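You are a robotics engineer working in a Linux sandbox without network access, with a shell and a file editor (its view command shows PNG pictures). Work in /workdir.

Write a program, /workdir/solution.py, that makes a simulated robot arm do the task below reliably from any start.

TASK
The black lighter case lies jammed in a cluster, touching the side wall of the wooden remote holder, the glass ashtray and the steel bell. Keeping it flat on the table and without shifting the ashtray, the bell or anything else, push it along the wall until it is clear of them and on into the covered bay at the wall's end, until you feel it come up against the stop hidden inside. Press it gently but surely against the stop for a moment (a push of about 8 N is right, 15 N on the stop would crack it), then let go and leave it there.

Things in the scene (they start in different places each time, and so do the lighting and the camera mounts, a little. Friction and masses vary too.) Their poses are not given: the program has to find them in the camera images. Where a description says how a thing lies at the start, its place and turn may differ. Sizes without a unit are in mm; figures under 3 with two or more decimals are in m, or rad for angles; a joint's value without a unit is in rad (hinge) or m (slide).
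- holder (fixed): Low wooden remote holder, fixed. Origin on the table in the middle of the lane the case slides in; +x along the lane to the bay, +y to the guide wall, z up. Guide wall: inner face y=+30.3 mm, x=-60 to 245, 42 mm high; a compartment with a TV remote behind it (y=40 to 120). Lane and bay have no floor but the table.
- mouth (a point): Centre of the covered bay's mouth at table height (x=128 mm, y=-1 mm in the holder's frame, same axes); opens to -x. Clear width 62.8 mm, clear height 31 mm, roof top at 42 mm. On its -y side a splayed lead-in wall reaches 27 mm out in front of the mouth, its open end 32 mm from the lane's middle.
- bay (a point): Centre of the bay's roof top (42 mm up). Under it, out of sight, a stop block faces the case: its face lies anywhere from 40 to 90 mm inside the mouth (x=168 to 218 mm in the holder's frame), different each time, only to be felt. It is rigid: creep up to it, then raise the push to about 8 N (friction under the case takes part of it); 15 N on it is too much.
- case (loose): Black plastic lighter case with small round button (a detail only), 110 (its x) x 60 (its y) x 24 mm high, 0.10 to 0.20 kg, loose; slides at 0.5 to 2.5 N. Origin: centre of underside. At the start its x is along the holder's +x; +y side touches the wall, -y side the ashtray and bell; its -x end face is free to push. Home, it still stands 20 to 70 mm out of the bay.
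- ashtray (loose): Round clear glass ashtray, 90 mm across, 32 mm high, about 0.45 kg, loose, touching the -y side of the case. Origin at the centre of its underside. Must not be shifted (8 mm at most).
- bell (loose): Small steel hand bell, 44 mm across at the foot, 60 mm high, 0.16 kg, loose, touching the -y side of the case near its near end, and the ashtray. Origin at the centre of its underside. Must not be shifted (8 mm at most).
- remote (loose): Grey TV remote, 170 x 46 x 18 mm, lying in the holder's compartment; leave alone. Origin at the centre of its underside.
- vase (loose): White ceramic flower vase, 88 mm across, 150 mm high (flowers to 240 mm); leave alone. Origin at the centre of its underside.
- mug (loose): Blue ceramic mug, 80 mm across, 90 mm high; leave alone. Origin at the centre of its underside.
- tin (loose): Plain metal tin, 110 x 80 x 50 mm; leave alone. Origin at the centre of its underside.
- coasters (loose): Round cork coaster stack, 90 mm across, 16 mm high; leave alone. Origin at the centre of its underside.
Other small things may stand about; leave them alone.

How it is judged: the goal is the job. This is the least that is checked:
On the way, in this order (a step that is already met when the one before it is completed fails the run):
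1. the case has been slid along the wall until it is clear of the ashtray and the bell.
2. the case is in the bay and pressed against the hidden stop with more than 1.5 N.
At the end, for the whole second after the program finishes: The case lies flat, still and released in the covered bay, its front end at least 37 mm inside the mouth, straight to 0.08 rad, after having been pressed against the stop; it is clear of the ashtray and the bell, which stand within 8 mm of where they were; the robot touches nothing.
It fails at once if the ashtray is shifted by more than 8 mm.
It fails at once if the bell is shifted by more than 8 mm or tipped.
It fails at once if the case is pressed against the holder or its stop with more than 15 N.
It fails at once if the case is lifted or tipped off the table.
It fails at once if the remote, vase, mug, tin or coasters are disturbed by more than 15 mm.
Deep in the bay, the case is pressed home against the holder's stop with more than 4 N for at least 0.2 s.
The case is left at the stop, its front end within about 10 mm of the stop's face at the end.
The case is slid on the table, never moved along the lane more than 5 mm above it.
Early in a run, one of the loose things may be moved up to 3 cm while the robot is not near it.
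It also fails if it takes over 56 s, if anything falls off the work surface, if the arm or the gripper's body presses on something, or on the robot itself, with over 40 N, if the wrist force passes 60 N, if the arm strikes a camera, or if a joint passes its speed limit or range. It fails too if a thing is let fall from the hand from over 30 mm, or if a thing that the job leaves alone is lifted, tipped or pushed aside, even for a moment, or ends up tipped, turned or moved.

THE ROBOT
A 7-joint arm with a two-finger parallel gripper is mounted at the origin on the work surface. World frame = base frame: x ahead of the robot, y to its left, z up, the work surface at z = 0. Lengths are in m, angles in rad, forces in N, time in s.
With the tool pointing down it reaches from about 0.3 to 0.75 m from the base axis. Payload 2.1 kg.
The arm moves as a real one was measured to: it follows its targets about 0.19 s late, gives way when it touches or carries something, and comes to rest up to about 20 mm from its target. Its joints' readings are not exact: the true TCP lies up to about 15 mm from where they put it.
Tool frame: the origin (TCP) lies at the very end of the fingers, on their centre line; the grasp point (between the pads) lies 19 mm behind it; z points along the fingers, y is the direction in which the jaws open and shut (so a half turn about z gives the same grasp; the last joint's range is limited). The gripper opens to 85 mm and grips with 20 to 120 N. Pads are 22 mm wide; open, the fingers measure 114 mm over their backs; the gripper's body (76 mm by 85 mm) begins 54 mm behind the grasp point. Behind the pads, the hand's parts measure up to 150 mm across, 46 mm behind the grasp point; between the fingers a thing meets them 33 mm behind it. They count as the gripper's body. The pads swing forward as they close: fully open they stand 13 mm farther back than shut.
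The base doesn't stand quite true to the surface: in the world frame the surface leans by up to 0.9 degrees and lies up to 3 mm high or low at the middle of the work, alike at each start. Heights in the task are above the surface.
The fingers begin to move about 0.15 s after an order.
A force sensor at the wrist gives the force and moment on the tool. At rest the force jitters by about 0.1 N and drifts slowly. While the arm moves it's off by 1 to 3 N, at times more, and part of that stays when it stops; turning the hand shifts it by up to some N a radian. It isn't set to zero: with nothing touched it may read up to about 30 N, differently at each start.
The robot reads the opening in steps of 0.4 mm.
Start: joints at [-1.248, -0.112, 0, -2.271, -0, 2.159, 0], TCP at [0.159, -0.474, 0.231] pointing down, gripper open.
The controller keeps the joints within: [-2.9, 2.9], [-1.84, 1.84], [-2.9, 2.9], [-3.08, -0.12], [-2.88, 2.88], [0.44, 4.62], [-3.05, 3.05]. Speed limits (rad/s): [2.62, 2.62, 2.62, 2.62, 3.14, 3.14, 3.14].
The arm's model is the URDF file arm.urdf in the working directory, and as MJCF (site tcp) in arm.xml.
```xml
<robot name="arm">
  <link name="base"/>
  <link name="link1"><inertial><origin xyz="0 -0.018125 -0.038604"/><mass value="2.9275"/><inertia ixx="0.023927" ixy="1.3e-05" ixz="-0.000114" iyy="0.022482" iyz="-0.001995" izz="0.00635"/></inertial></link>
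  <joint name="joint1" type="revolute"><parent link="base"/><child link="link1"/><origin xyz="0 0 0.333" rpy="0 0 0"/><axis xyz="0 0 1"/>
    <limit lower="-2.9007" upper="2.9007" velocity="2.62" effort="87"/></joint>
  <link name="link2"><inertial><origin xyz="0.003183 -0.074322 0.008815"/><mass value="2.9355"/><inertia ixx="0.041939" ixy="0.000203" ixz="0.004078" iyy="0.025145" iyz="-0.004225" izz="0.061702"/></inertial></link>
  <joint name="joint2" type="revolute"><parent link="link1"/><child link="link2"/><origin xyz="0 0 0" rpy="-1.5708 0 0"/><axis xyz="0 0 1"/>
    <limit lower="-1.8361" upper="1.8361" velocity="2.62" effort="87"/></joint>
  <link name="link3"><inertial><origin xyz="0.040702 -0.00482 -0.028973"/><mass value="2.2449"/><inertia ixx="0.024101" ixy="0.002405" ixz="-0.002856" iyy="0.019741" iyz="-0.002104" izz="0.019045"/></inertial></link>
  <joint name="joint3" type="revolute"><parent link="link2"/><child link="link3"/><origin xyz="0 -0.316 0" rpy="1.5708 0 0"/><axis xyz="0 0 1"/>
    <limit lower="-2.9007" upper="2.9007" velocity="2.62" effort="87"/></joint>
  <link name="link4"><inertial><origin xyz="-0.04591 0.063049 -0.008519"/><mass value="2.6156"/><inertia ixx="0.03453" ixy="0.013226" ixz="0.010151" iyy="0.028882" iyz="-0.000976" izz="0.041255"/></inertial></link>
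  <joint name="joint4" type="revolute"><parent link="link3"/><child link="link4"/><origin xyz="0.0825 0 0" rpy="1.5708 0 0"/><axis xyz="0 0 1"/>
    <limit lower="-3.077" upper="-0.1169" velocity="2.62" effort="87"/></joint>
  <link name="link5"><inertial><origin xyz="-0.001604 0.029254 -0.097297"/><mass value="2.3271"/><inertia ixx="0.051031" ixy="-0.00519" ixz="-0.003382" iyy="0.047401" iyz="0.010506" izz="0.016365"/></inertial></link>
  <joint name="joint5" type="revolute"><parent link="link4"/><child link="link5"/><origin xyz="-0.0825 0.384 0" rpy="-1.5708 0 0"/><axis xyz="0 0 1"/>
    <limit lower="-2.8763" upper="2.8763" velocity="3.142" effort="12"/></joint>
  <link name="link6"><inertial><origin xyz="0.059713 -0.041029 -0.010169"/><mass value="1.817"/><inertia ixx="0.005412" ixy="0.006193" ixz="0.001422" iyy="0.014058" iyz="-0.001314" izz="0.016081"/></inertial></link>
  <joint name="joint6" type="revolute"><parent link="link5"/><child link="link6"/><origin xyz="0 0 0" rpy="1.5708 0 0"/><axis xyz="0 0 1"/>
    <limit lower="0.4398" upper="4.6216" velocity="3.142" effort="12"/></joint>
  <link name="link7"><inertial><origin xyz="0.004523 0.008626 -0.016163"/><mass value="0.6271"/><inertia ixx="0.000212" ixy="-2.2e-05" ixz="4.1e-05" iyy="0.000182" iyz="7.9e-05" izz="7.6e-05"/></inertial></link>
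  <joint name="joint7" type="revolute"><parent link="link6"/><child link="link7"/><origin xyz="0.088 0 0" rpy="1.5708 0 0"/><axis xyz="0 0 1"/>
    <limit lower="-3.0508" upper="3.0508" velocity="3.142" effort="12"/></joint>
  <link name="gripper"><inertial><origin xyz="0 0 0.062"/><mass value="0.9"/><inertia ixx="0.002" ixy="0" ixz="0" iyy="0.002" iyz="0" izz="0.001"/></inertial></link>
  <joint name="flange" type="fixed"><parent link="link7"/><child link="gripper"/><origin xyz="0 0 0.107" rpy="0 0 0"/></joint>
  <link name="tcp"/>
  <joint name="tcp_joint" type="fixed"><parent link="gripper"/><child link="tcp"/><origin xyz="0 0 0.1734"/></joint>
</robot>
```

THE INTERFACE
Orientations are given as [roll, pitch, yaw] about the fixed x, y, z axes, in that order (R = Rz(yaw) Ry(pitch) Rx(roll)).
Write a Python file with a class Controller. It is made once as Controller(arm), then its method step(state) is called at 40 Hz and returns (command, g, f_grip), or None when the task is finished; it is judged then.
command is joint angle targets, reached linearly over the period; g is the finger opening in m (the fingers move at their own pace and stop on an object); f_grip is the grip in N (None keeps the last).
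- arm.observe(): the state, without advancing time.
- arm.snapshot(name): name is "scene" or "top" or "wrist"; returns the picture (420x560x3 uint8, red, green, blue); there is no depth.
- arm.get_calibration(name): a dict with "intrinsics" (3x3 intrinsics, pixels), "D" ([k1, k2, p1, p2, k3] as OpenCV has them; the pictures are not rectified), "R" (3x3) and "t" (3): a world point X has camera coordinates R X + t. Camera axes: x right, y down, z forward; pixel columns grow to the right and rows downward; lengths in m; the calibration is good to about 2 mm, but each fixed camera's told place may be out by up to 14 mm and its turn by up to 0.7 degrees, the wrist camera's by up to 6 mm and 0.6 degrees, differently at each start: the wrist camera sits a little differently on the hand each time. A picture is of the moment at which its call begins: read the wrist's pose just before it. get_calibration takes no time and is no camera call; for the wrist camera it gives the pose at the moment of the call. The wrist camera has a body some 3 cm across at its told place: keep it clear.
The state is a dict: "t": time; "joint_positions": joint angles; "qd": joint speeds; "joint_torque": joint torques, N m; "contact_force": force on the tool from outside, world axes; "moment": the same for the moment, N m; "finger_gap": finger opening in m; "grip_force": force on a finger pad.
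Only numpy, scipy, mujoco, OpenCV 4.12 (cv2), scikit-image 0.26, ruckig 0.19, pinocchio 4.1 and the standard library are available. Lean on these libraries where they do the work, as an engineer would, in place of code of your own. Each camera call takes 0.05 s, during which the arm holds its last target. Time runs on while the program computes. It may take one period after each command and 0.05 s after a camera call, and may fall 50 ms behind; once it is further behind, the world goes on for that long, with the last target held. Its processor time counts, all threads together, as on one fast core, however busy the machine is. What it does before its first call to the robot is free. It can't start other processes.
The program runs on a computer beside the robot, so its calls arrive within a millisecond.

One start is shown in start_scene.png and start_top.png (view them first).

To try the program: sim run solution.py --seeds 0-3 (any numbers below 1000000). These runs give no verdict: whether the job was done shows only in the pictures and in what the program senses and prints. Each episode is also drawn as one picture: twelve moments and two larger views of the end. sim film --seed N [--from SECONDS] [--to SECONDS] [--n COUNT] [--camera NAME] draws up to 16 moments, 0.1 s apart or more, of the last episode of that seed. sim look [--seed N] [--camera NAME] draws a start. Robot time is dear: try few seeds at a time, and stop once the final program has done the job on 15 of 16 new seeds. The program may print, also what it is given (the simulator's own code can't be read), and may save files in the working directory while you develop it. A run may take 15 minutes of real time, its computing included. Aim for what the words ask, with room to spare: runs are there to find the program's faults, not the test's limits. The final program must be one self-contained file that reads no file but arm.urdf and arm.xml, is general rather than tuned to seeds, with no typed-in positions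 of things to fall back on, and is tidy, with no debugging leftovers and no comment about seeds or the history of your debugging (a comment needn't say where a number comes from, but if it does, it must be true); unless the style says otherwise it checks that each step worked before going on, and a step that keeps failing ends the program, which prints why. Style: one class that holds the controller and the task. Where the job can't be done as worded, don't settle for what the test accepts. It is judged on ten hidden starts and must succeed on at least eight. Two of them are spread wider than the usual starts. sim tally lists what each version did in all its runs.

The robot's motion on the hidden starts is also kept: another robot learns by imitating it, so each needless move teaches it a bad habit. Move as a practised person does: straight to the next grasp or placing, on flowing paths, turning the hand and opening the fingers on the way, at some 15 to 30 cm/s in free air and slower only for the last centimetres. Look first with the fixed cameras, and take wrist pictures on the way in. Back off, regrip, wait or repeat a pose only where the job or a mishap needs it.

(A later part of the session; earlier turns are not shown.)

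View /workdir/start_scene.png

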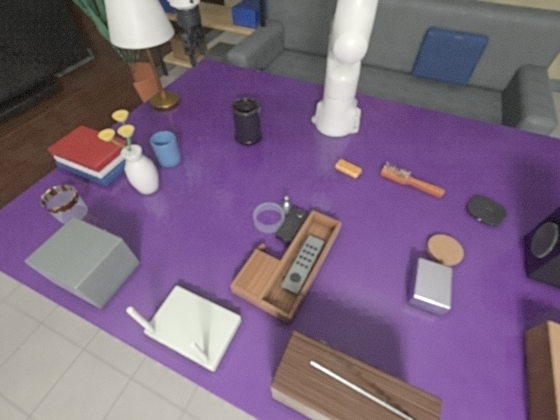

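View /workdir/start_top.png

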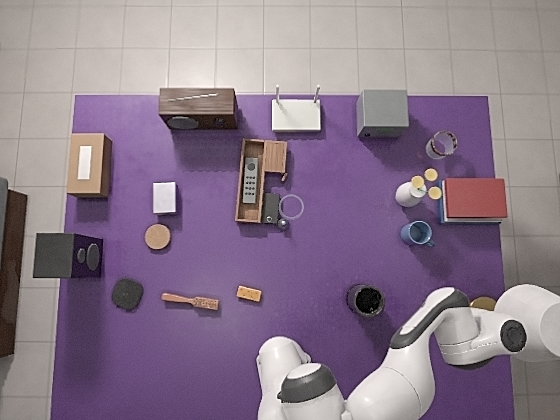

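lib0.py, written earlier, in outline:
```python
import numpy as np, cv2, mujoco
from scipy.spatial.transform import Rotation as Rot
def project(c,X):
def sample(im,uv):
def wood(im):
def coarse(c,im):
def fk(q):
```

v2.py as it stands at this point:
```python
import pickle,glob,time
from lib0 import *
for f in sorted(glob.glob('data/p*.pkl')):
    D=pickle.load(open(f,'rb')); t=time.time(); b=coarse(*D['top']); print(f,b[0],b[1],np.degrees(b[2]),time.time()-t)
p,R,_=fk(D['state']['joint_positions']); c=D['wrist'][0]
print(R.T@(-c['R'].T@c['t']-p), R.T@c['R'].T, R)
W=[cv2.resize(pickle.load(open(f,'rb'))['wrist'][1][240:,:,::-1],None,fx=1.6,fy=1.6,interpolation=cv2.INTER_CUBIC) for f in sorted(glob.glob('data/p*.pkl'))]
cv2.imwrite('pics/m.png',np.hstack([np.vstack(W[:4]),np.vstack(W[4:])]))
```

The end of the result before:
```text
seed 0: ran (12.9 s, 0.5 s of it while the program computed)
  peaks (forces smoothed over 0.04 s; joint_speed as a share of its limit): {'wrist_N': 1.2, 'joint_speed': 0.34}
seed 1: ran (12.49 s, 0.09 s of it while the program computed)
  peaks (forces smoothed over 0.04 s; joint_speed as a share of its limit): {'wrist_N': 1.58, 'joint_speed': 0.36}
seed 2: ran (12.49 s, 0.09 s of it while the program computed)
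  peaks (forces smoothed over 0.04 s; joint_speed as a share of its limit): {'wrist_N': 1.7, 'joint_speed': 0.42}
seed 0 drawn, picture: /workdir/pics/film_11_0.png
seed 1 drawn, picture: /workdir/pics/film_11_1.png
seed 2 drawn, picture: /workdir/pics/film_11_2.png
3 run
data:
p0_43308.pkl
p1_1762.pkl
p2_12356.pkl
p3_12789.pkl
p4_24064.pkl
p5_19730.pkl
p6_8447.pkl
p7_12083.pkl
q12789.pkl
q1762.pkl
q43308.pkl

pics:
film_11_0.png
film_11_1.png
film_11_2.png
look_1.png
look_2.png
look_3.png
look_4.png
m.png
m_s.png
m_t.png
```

```bash
cd /workdir; cat > plot.py <<'E'
import numpy as np,cv2
def plot(panels,fn,W=1500,Hh=230):
    out=[]
    for title,t,Y in panels:
        Y=np.asarray(Y).reshape(len(t),-1); im=np.full((Hh,W,3),255,np.uint8)
        lo,hi=np.nanmin(Y),np.nanmax(Y); hi+=1e-9
        X=lambda t_:60+(t_-t[0])/(t[-1]-t[0])*(W-70); V=lambda y:Hh-18-(y-lo)/(hi-lo)*(Hh-36)
        for y in np.linspace(lo,hi,6):
            cv2.line(im,(60,int(V(y))),(W,int(V(y))),(225,)*3); cv2.putText(im,'%.3g'%y,(2,int(V(y))+4),0,.4,(0,0,0))
        for s in np.arange(np.ceil(t[0]),t[-1]):
            cv2.line(im,(int(X(s)),0),(int(X(s)),Hh),(225,)*3); cv2.putText(im,'%d'%s,(int(X(s)),Hh-3),0,.4,(0,0,0))
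        for k,c in zip(range(Y.shape[1]),[(0,0,255),(0,160,0),(255,0,0),(0,160,200),(200,0,200),(200,200,0),(0,0,0)]):
            cv2.polylines(im,[np.c_[X(np.asarray(t)),V(np.nan_to_num(Y[:,k]))].astype(np.int32)],False,c,1,cv2.LINE_AA)
        cv2.putText(im,title,(70,14),0,.5,(0,0,0)); out.append(im)
    cv2.imwrite(fn,np.vstack(out))
E
cat > v3.py <<'E'
import pickle,glob
from lib0 import *; from plot import plot
P=[];I=[]
for f in sorted(glob.glob('data/q*.pkl')):
    D=pickle.load(open(f,'rb')); L=D['log']; t=np.array([l[0]['t'] for l in L]); q=np.array([l[0]['joint_positions'] for l in L]); c=np.array([l[1] for l in L])
    cl=np.array([np.interp(t-.19,t,c[:,k]) for k in range(7)]).T
    R=Rot.from_euler('z',D['yaw']).as_matrix()
    e=np.array([fk(a)[0]-fk(b)[0] for a,b in zip(q,cl)])@R*1e3
    F=np.array([l[0]['contact_force'] for l in L])@R
    P+=[('q err mrad',t,(q-cl)*1e3),('tcp err mm',t,e),('F',t,F-F[0])]
    I.append([p[2][...,::-1] for p in D['pics']])
plot(P[:9],'pics/m.png',Hh=200)
cv2.imwrite('pics/m2.png',np.vstack([np.hstack(I[0][1:4]),np.hstack(I[0][4:7]),np.hstack([I[0][7],I[0][8],I[1][6]])]))
E
python v3.py
```

View /workdir/pics/m.png

View /workdir/pics/m2.png

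View /workdir/pics/film_11_0.png

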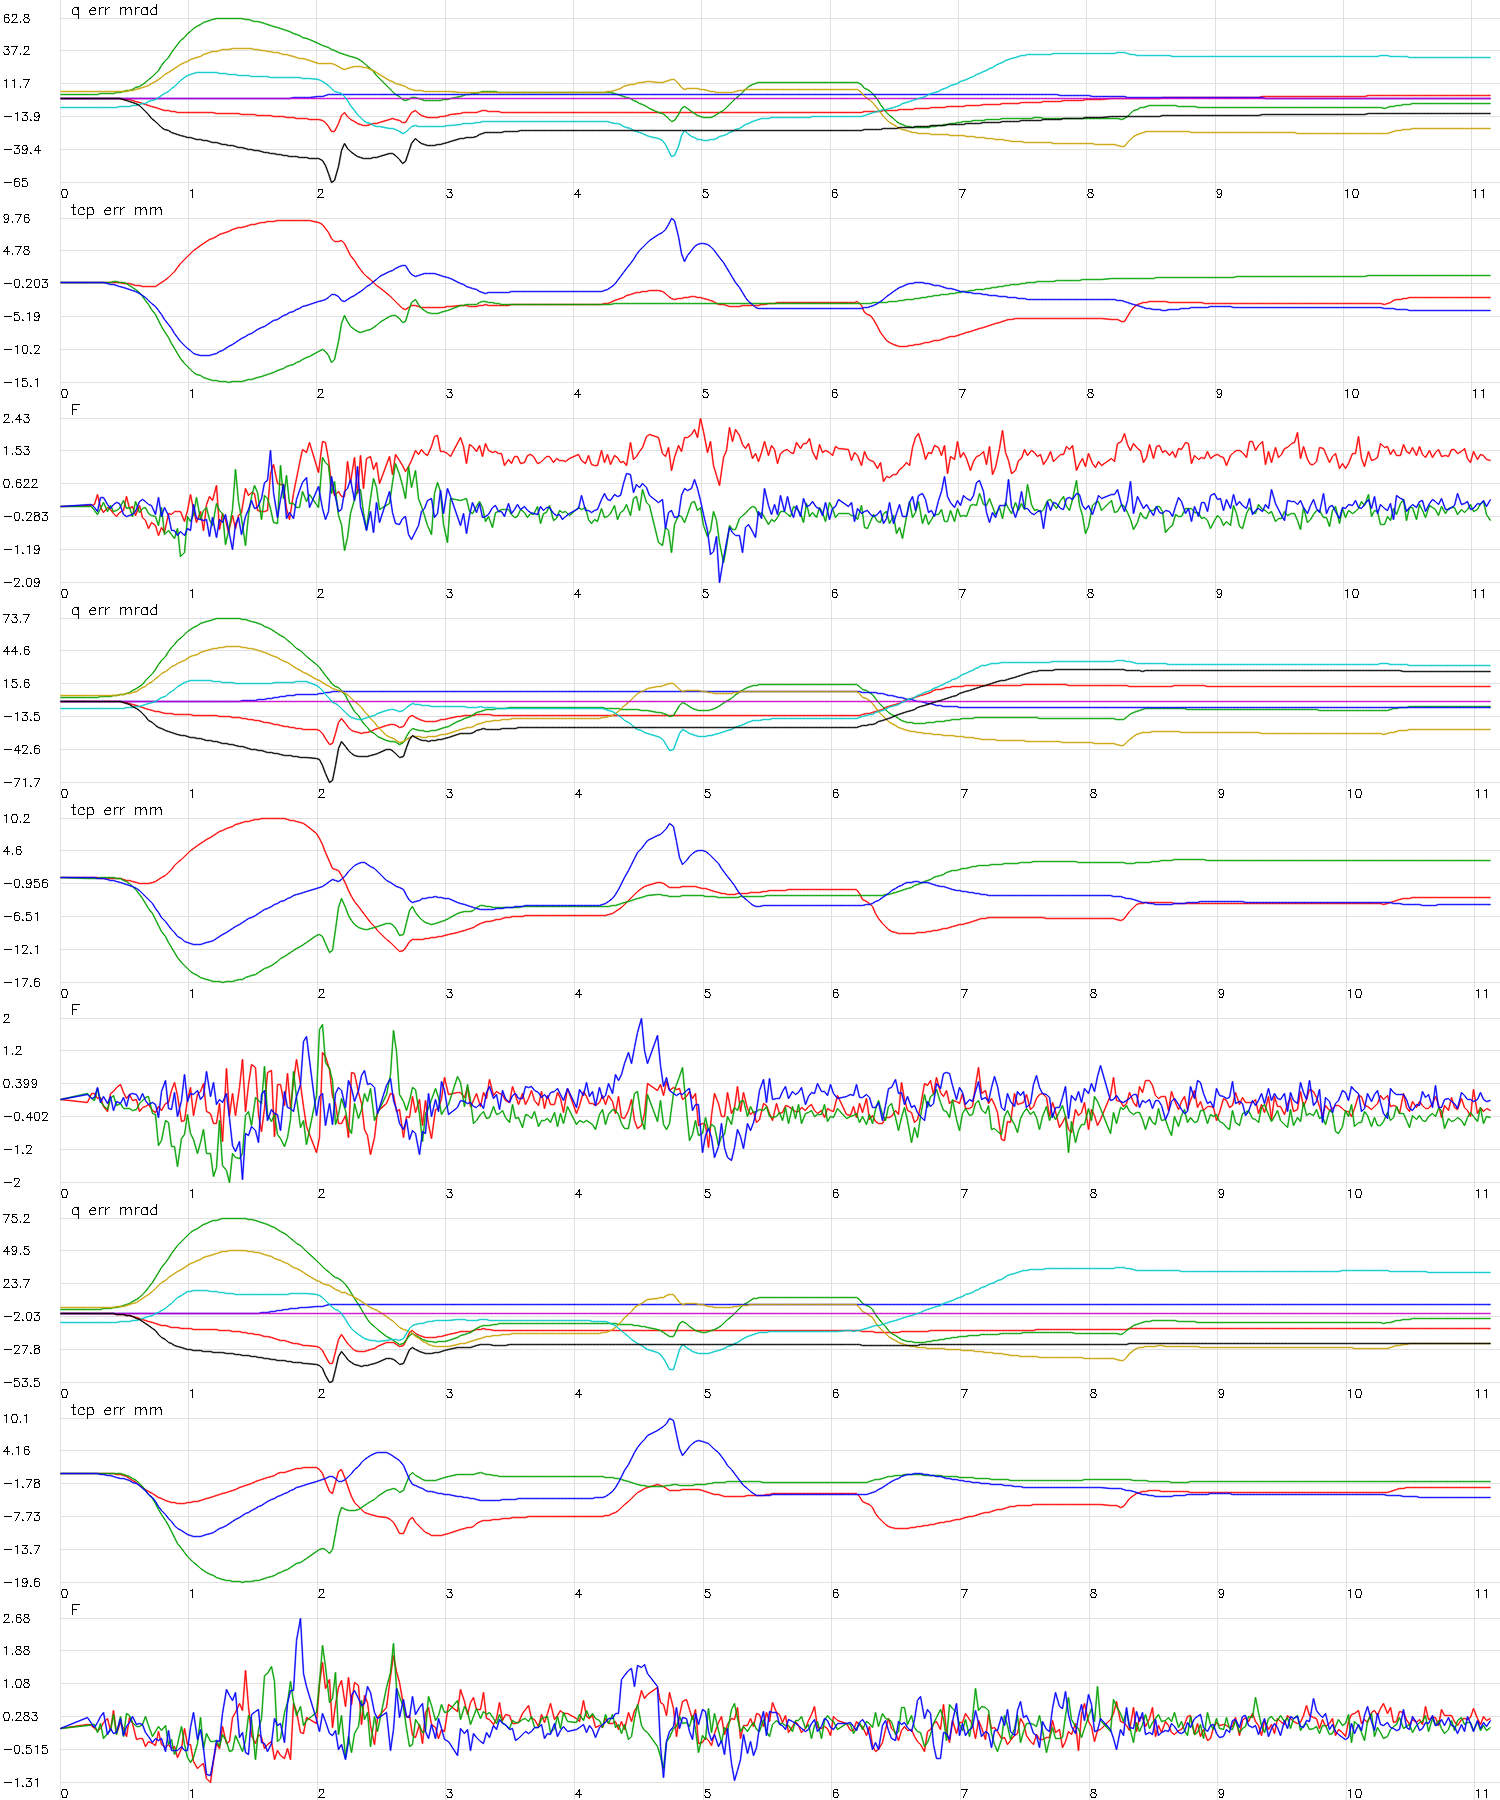

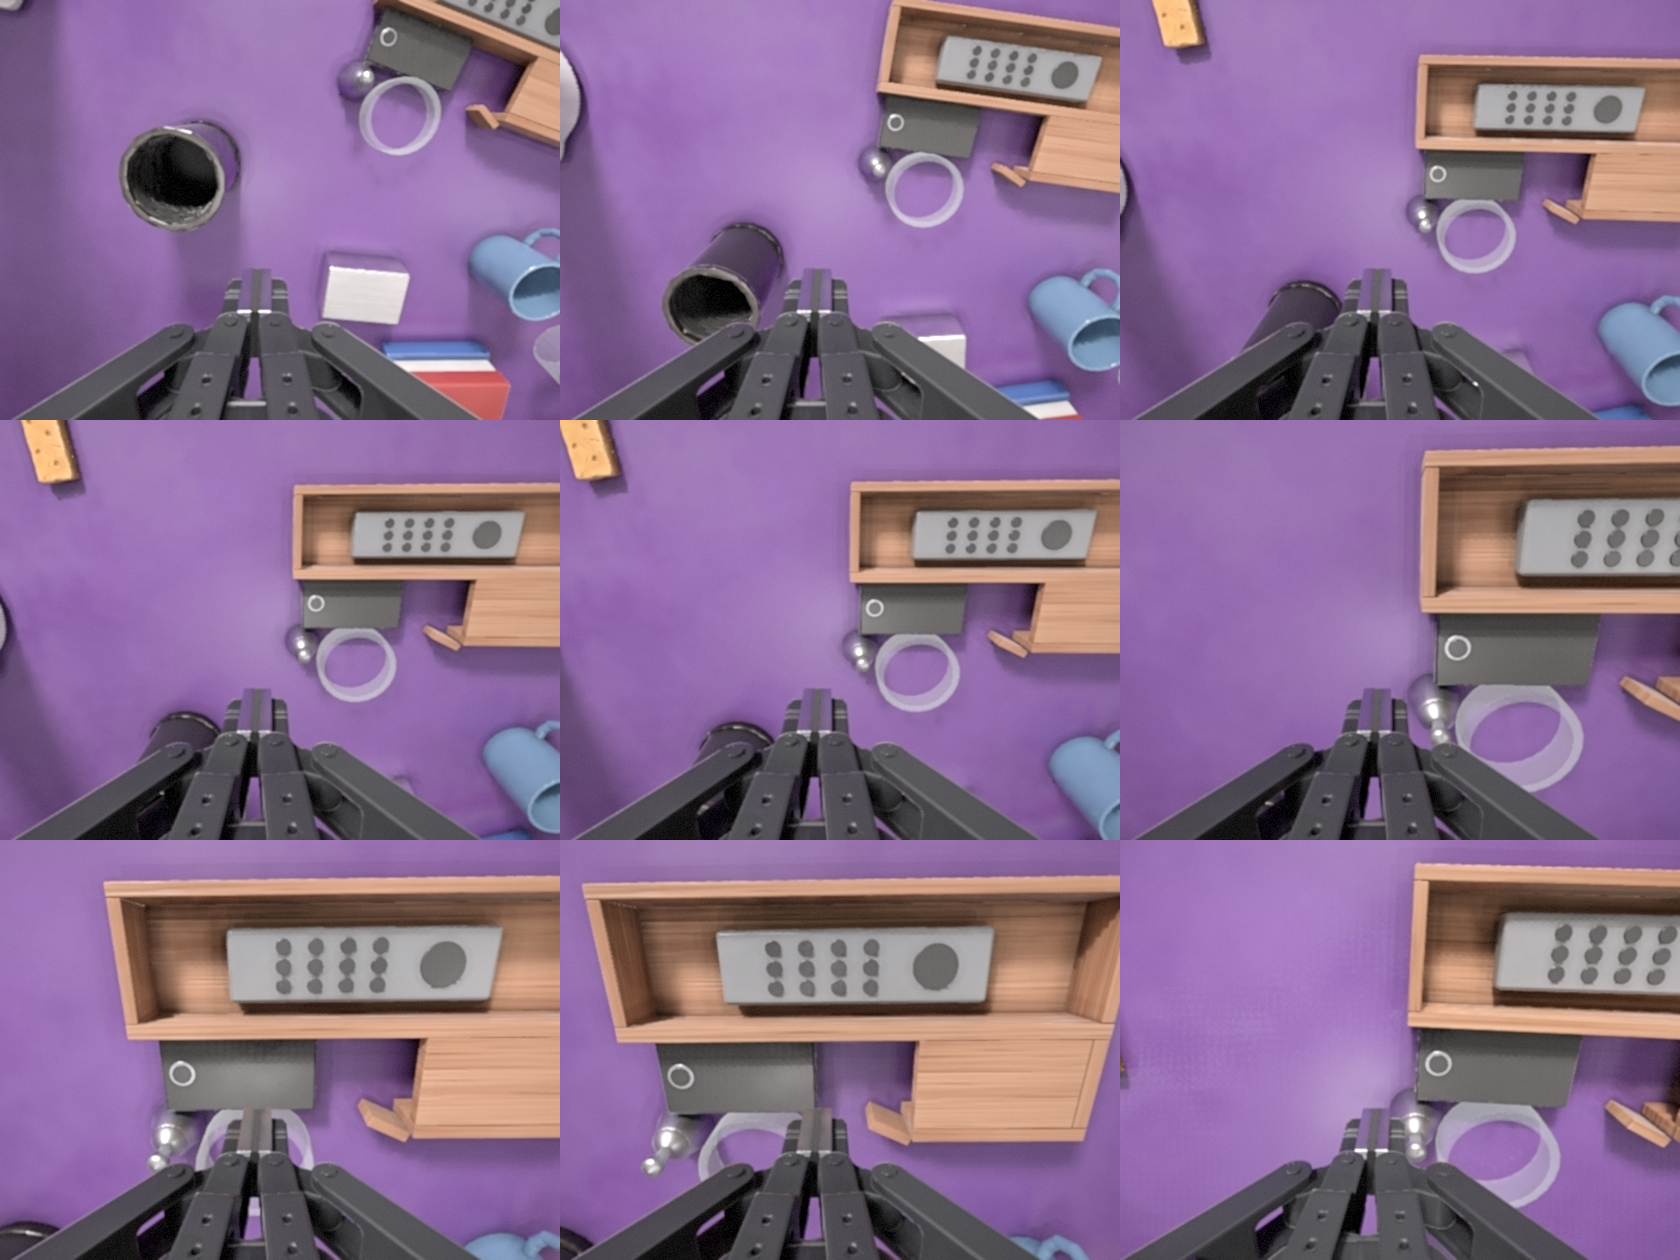

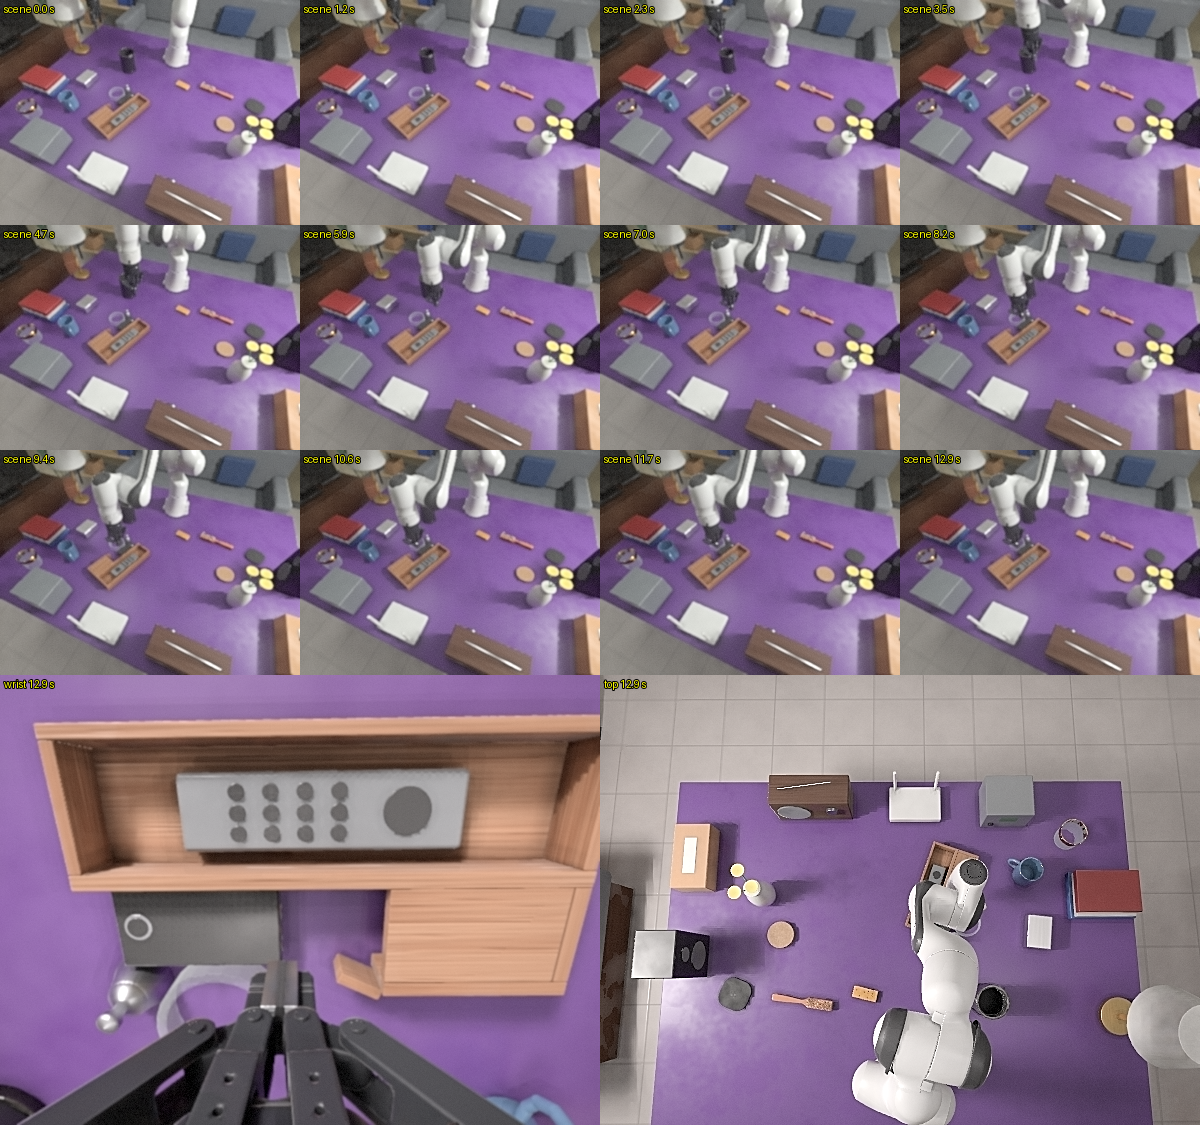

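```bash
cd /workdir; cat > v4.py <<'E'
import pickle,glob
from lib0 import *
from scipy.optimize import least_squares
np.set_printoptions(precision=4,suppress=True,linewidth=150)
Ds=[pickle.load(open(f,'rb')) for f in sorted(glob.glob('data/q*.pkl'))]
for D in Ds:
    L=D['log']; t=np.array([l[0]['t'] for l in L]); q=np.array([l[0]['joint_positions'] for l in L]); c=np.array([l[1] for l in L]); qd=np.array([l[0]['qd'] for l in L])
    tt=np.ravel(np.c_[t,t+.025-1e-6]); 
    for k in (0,1,3,5,6):
        cc=np.ravel(np.c_[np.r_[c[0,k],c[:-1,k]],c[:,k]]); v=qd[:,k]; m_=np.abs(v)>.02; best=None
        for dl in np.arange(0,.2,.005):
            y=np.interp(t-dl,tt,cc)-q[:,k]; A=np.c_[v,np.sign(v),np.ones_like(v),np.gradient(v,t)]
            if k in(0,6): A[:,2]=0
            x=np.linalg.lstsq(A[m_],y[m_],rcond=None)[0]; r=np.std(A[m_]@x-y[m_])
            if best is None or r<best[0]: best=(r,dl,x)
        print(k+1,'rms %.4f delay %.3f'%best[:2],best[2])
    print(q[-1], np.std(q[-10:],0), np.diff(t)[np.diff(t)>.026])
# rectified view
out=[]
for D in Ds[:2]:
    st,c,im=D['pics'][8]; R=Rot.from_euler('z',D['yaw']).as_matrix()
    gx,gy=np.meshgrid(np.arange(-.1,.28,.0004),np.arange(.15,-.1,-.0004))
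    r=sample(im,project(c,np.dstack([gx,gy,gx*0+.042])@R.T+np.r_[D['o'],0]))[...,::-1].copy()
    r[::125]=0;r[:,::125]=0; out.append(r)
cv2.imwrite('pics/m.png',np.vstack(out))
out=[]
for f in sorted(glob.glob('data/p*.pkl'))[:4]:
    D=pickle.load(open(f,'rb')); c,im=D['wrist']; p,R,_=fk(D['state']['joint_positions'])
    b=cv2.resize(im[265:385,80:420,::-1],None,fx=4,fy=4,interpolation=cv2.INTER_CUBIC)
    for s in(-1,1):
        uv=project(c,np.array([[-.011,s*.0427,-.013],[.011,s*.0427,-.013],[.011,s*.0427,-.05],[-.011,s*.0427,-.05]])@R.T+p)
        cv2.polylines(b,[((uv-[80,265]+.5)*4).astype(np.int32)],True,(0,255,0))
    out.append(b)
cv2.imwrite('pics/m2.png',np.vstack(out))
E
python v4.py
```

View /workdir/pics/m.png

View /workdir/pics/m2.png

```text
1 rms 0.0018 delay 0.055 [0.1223 0.0094 0.     0.0056]
2 rms 0.0058 delay 0.045 [ 0.1448  0.0251 -0.0197  0.0192]
4 rms 0.0078 delay 0.070 [0.1371 0.0196 0.0041 0.0106]
6 rms 0.0070 delay 0.040 [ 0.1306  0.0242 -0.0018  0.0091]
7 rms 0.0020 delay 0.040 [0.1468 0.0253 0.     0.0062]
[-0.312   0.2536 -0.0003 -2.1967  0.      2.4629  1.5938] [0. 0. 0. 0. 0. 0. 0.] [0.2417 0.075  0.075  0.075  0.075  0.075  0.075  0.075 ]
1 rms 0.0020 delay 0.055 [0.1226 0.0125 0.     0.0051]
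2 rms 0.0063 delay 0.045 [ 0.154   0.0266 -0.02    0.0189]
4 rms 0.0075 delay 0.080 [0.1719 0.0158 0.0037 0.0092]
6 rms 0.0088 delay 0.135 [ 0.045   0.0208 -0.0069  0.0005]
7 rms 0.0022 delay 0.040 [0.1444 0.0258 0.     0.0068]
[ 0.0088  0.357  -0.0059 -2.0369 -0.      2.4055  1.8555] [0. 0. 0. 0. 0. 0. 0.] [0.2167 0.075  0.075  0.075  0.075  0.075  0.075  0.075 ]
1 rms 0.0021 delay 0.060 [0.1198 0.0117 0.     0.0043]
2 rms 0.0056 delay 0.055 [ 0.1449  0.0265 -0.0202  0.0165]
4 rms 0.0080 delay 0.095 [0.1636 0.0135 0.0041 0.0082]
6 rms 0.0094 delay 0.140 [ 0.0452  0.0181 -0.0049  0.0002]
7 rms 0.0013 delay 0.045 [0.1384 0.0238 0.     0.0071]
[ 0.1163  0.2434  0.0072 -2.212   0.      2.4687  1.3262] [0. 0. 0. 0. 0. 0. 0.] [0.2167 0.075  0.075  0.075  0.075  0.075  0.075  0.075 ]
```

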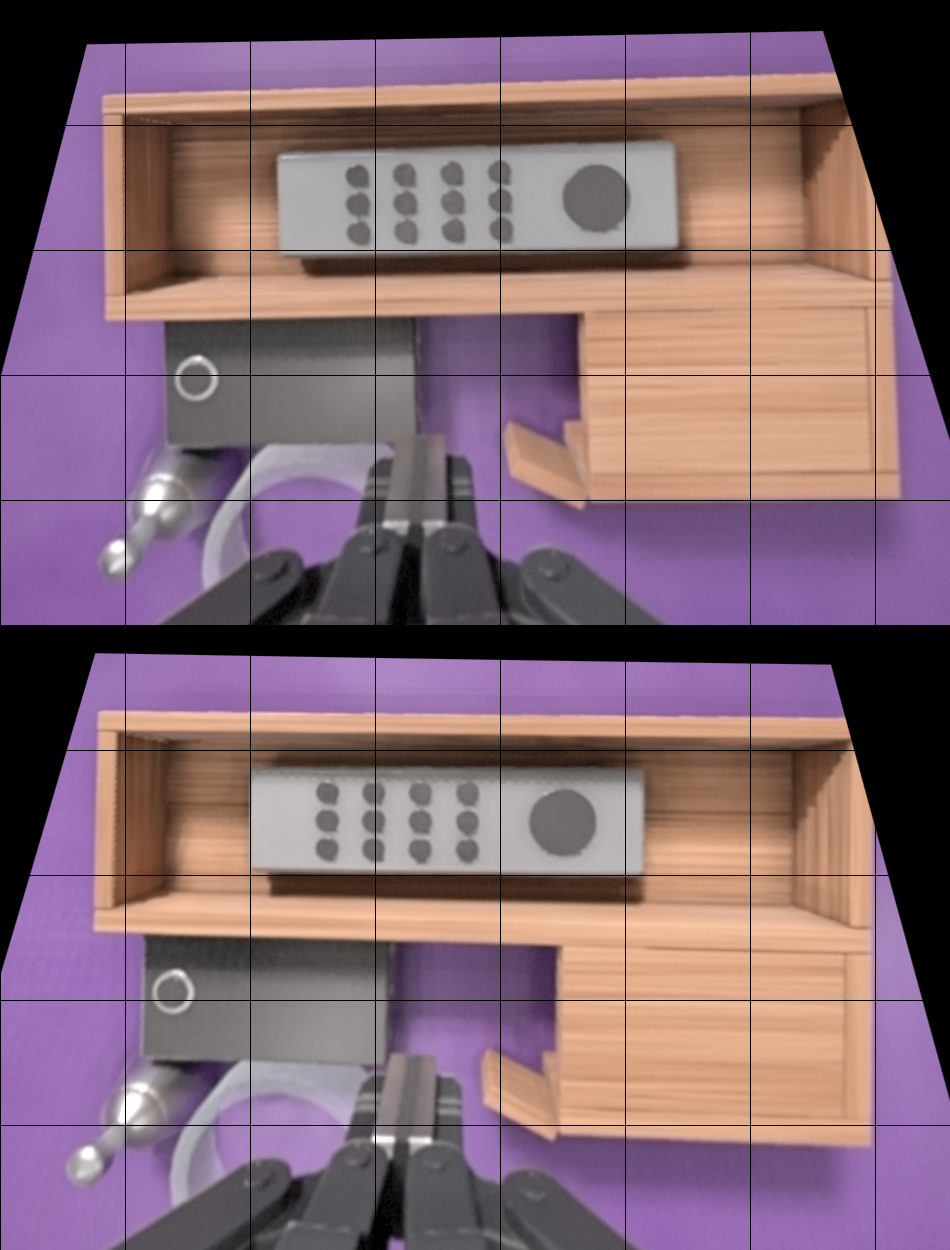

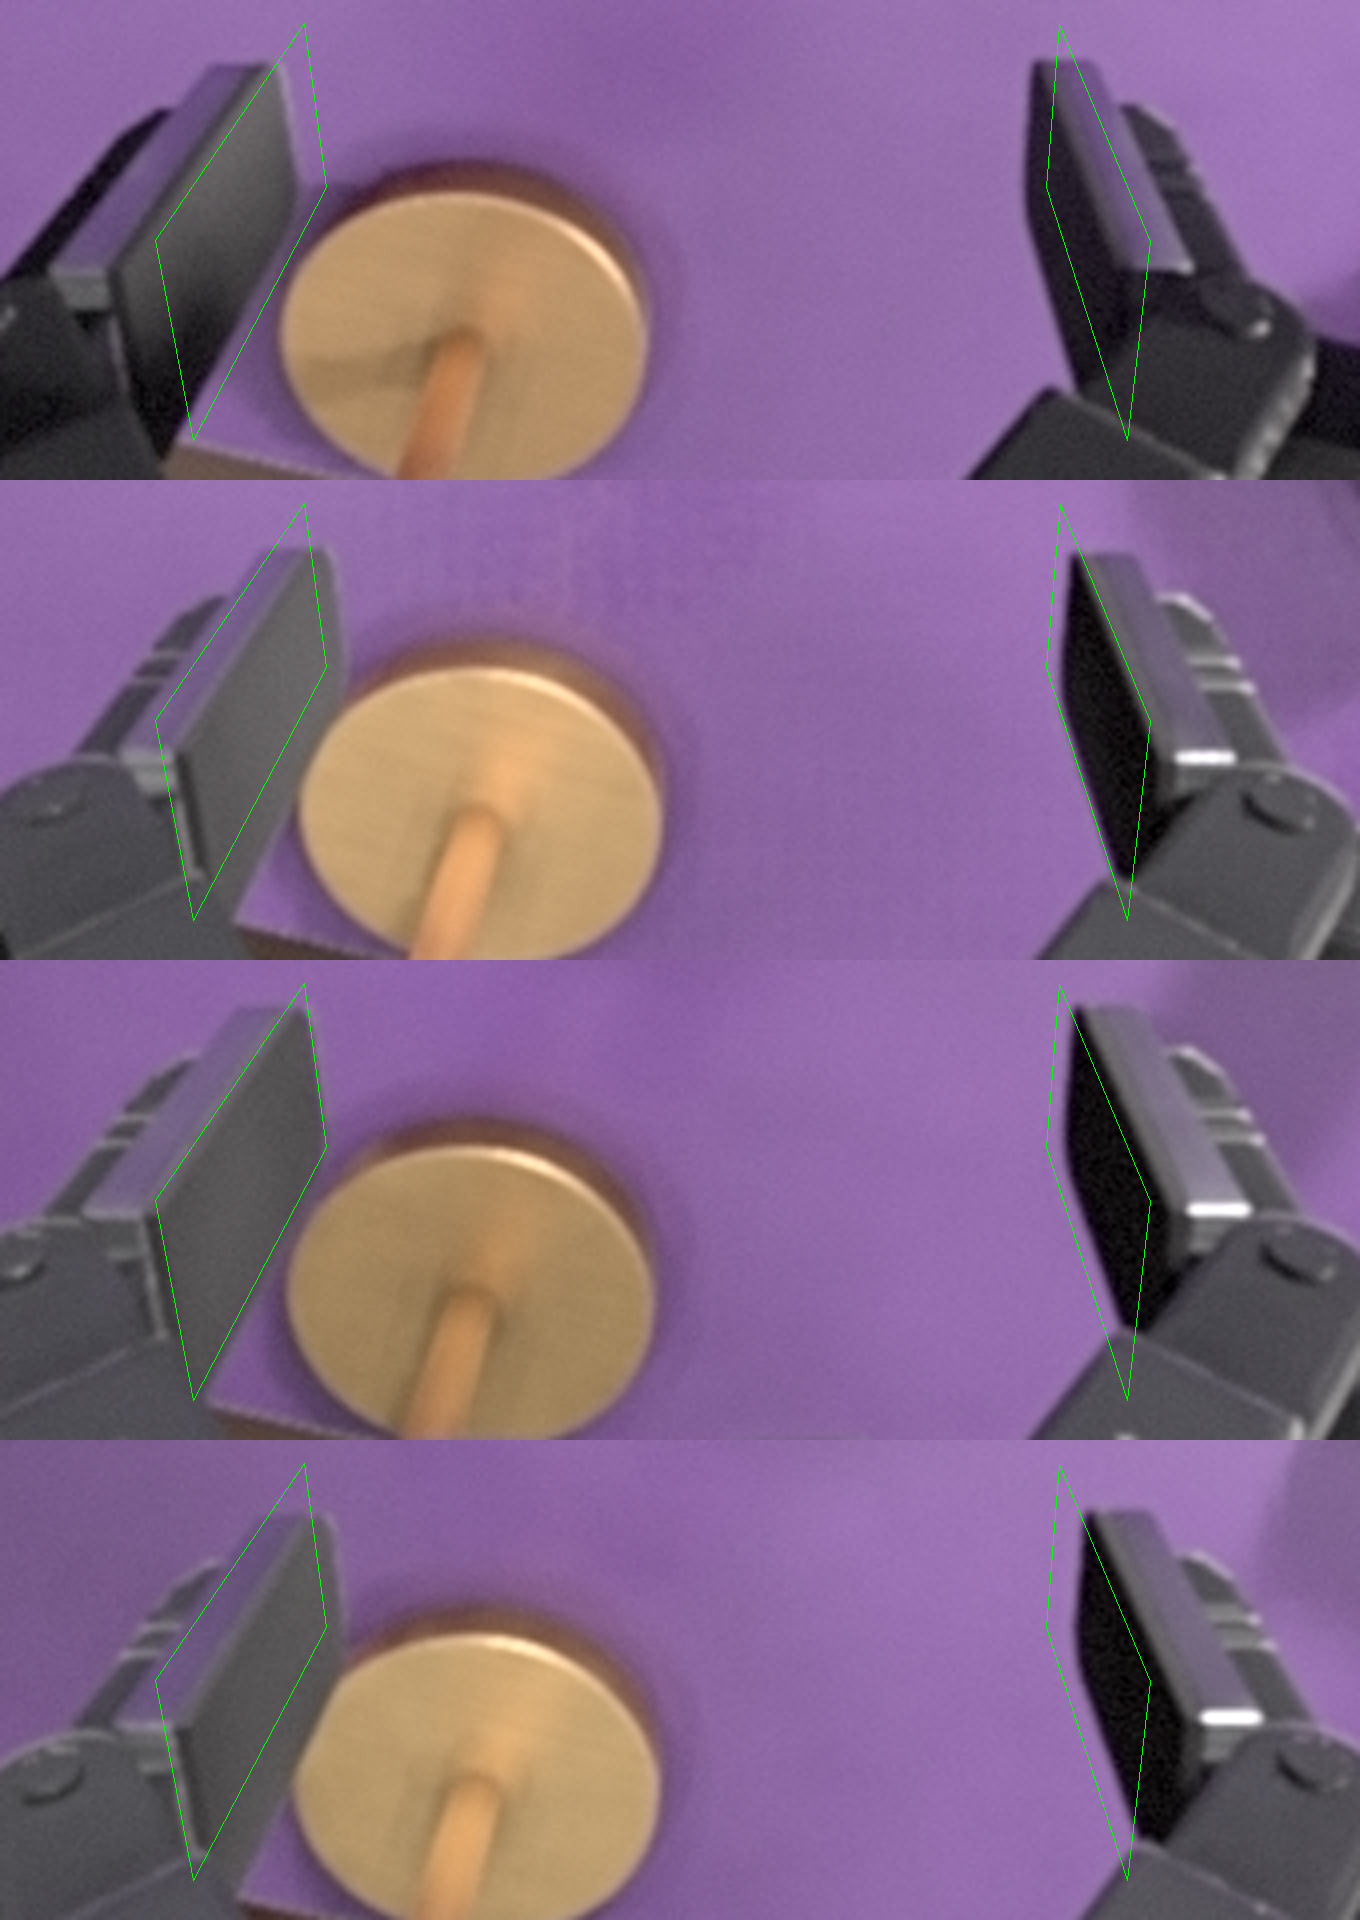

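```bash
cd /workdir; cat > v5.py <<'E'
import pickle,glob
from lib0 import *
from scipy.optimize import least_squares
from plot import plot
np.set_printoptions(precision=3,suppress=True,linewidth=150)
Ds=[pickle.load(open(f,'rb')) for f in sorted(glob.glob('data/q*.pkl'))]
m2=mujoco.MjModel.from_xml_path('arm.xml')
def grav(q):
    d.qpos[:]=q; d.qvel[:]=0; mujoco.mj_forward(m,d); return d.qfrc_bias.copy()
for off in (0,.1734):
 for dl in (.0,.02,.04,.06):
  A=[];Y=[]
  for D in Ds:
    L=D['log']; t=np.array([l[0]['t'] for l in L]); q=np.array([l[0]['joint_positions'] for l in L]); c=np.array([l[1] for l in L]); qd=np.array([l[0]['qd'] for l in L]); tau=np.array([l[0]['joint_torque'] for l in L])
    tt=np.ravel(np.c_[t,t+.025-1e-6]); cl=np.array([np.interp(t-dl,tt,np.ravel(np.c_[np.r_[c[0,k],c[:-1,k]],c[:,k]])) for k in range(7)]).T
    for i in range(len(t)):
        p,R,J=fk(q[i]); J[:3]+=np.cross(J[3:].T,-off*R[:,2]).T; e=cl[i]-q[i]; v=qd[i]; P=J[:3].T@J[:3]; O=J[3:].T@J[3:]
        A.append(np.c_[np.diag(e),P@e,O@e,-np.diag(v),-P@v,-O@v,np.eye(7)]); Y.append(tau[i]-grav(q[i]))
  A=np.vstack(A);Y=np.concatenate(Y); x=np.linalg.lstsq(A,Y,rcond=None)[0]
  print(off,dl,(A@x-Y).reshape(-1,7).std(0),'\n ',x[:9],x[9:18],x[18:])
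plot([('tau',t,Y.reshape(-1,7)[-len(t):]),('fit',t,(A@x).reshape(-1,7)[-len(t):]),('qd',t,qd)],'pics/m.png',Hh=350)
E
python v5.py
```

View /workdir/pics/m.png

```text
0 0.0 [0.333 0.225 0.197 0.358 0.105 0.19  0.12 ] 
  [    48.075     36.017     13.355     21.231 -14327.931     21.73      14.143    123.331      5.377] [ 9.906  7.186  9.562  4.375 -5.09   3.41   2.519 16.651  1.435] [ 0.008 -0.905 -0.04   0.252 -0.124 -0.004  0.072]
0 0.02 [0.26  0.194 0.188 0.333 0.102 0.162 0.097] 
  [    51.985     40.15      19.098     22.527 -14996.424     23.759     15.508    145.227      5.055] [ 9.628  7.668  9.784  4.764 -5.056  3.554  2.481 17.676  1.254] [-0.016 -0.828 -0.032  0.199 -0.132  0.004  0.059]
0 0.04 [0.182 0.164 0.182 0.311 0.098 0.143 0.072] 
  [    55.237     44.699     25.582     23.653 -15703.201     25.616     16.752    169.321      4.738] [ 9.122  8.105  9.915  5.091 -4.605  3.596  2.372 18.22   1.105] [-0.037 -0.745 -0.023  0.143 -0.14   0.008  0.049]
0 0.06 [0.168 0.159 0.185 0.297 0.095 0.142 0.056] 
  [    55.36      49.471     32.336     24.485 -16383.537     27.247     17.69     191.776      4.289] [ 8.091  8.423 10.647  5.286 -3.656  3.502  2.161 17.603  0.979] [-0.043 -0.666 -0.013  0.095 -0.147  0.01   0.043]
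0.1734 0.0 [0.365 0.216 0.173 0.282 0.066 0.19  0.101] 
  [  44.648   25.102    7.294   24.033 4267.145   19.839   10.407  175.72    11.292] [ 9.122  5.337 13.072  4.941 -2.306  2.585  1.921 26.157  2.27 ] [ 0.076 -0.857 -0.022  0.159  0.067 -0.016  0.058]
0.1734 0.02 [0.293 0.179 0.158 0.234 0.057 0.152 0.077] 
  [  48.087   26.735   12.932   25.345 4328.855   21.034   10.574  215.309   12.523] [ 8.802  5.601 12.473  5.302 -2.613  2.545  1.763 29.105  2.229] [ 0.066 -0.757 -0.001  0.075  0.056 -0.021  0.044]
0.1734 0.04 [0.207 0.136 0.141 0.179 0.05  0.111 0.055] 
  [  50.752   28.339   20.004   26.238 4542.711   21.872   10.276  264.275   14.137] [ 8.243  5.854 11.493  5.576 -2.807  2.4    1.525 31.995  2.226] [ 0.064 -0.639  0.027 -0.025  0.043 -0.036  0.032]
0.1734 0.06 [0.162 0.108 0.14  0.133 0.048 0.077 0.047] 
  [  50.244   30.298   28.253   26.532 4918.346   22.398    9.517  316.534   15.793] [ 7.18   6.157 11.614  5.687 -2.717  2.152  1.223 33.392  2.212] [ 0.076 -0.513  0.059 -0.126  0.033 -0.055  0.025]
```

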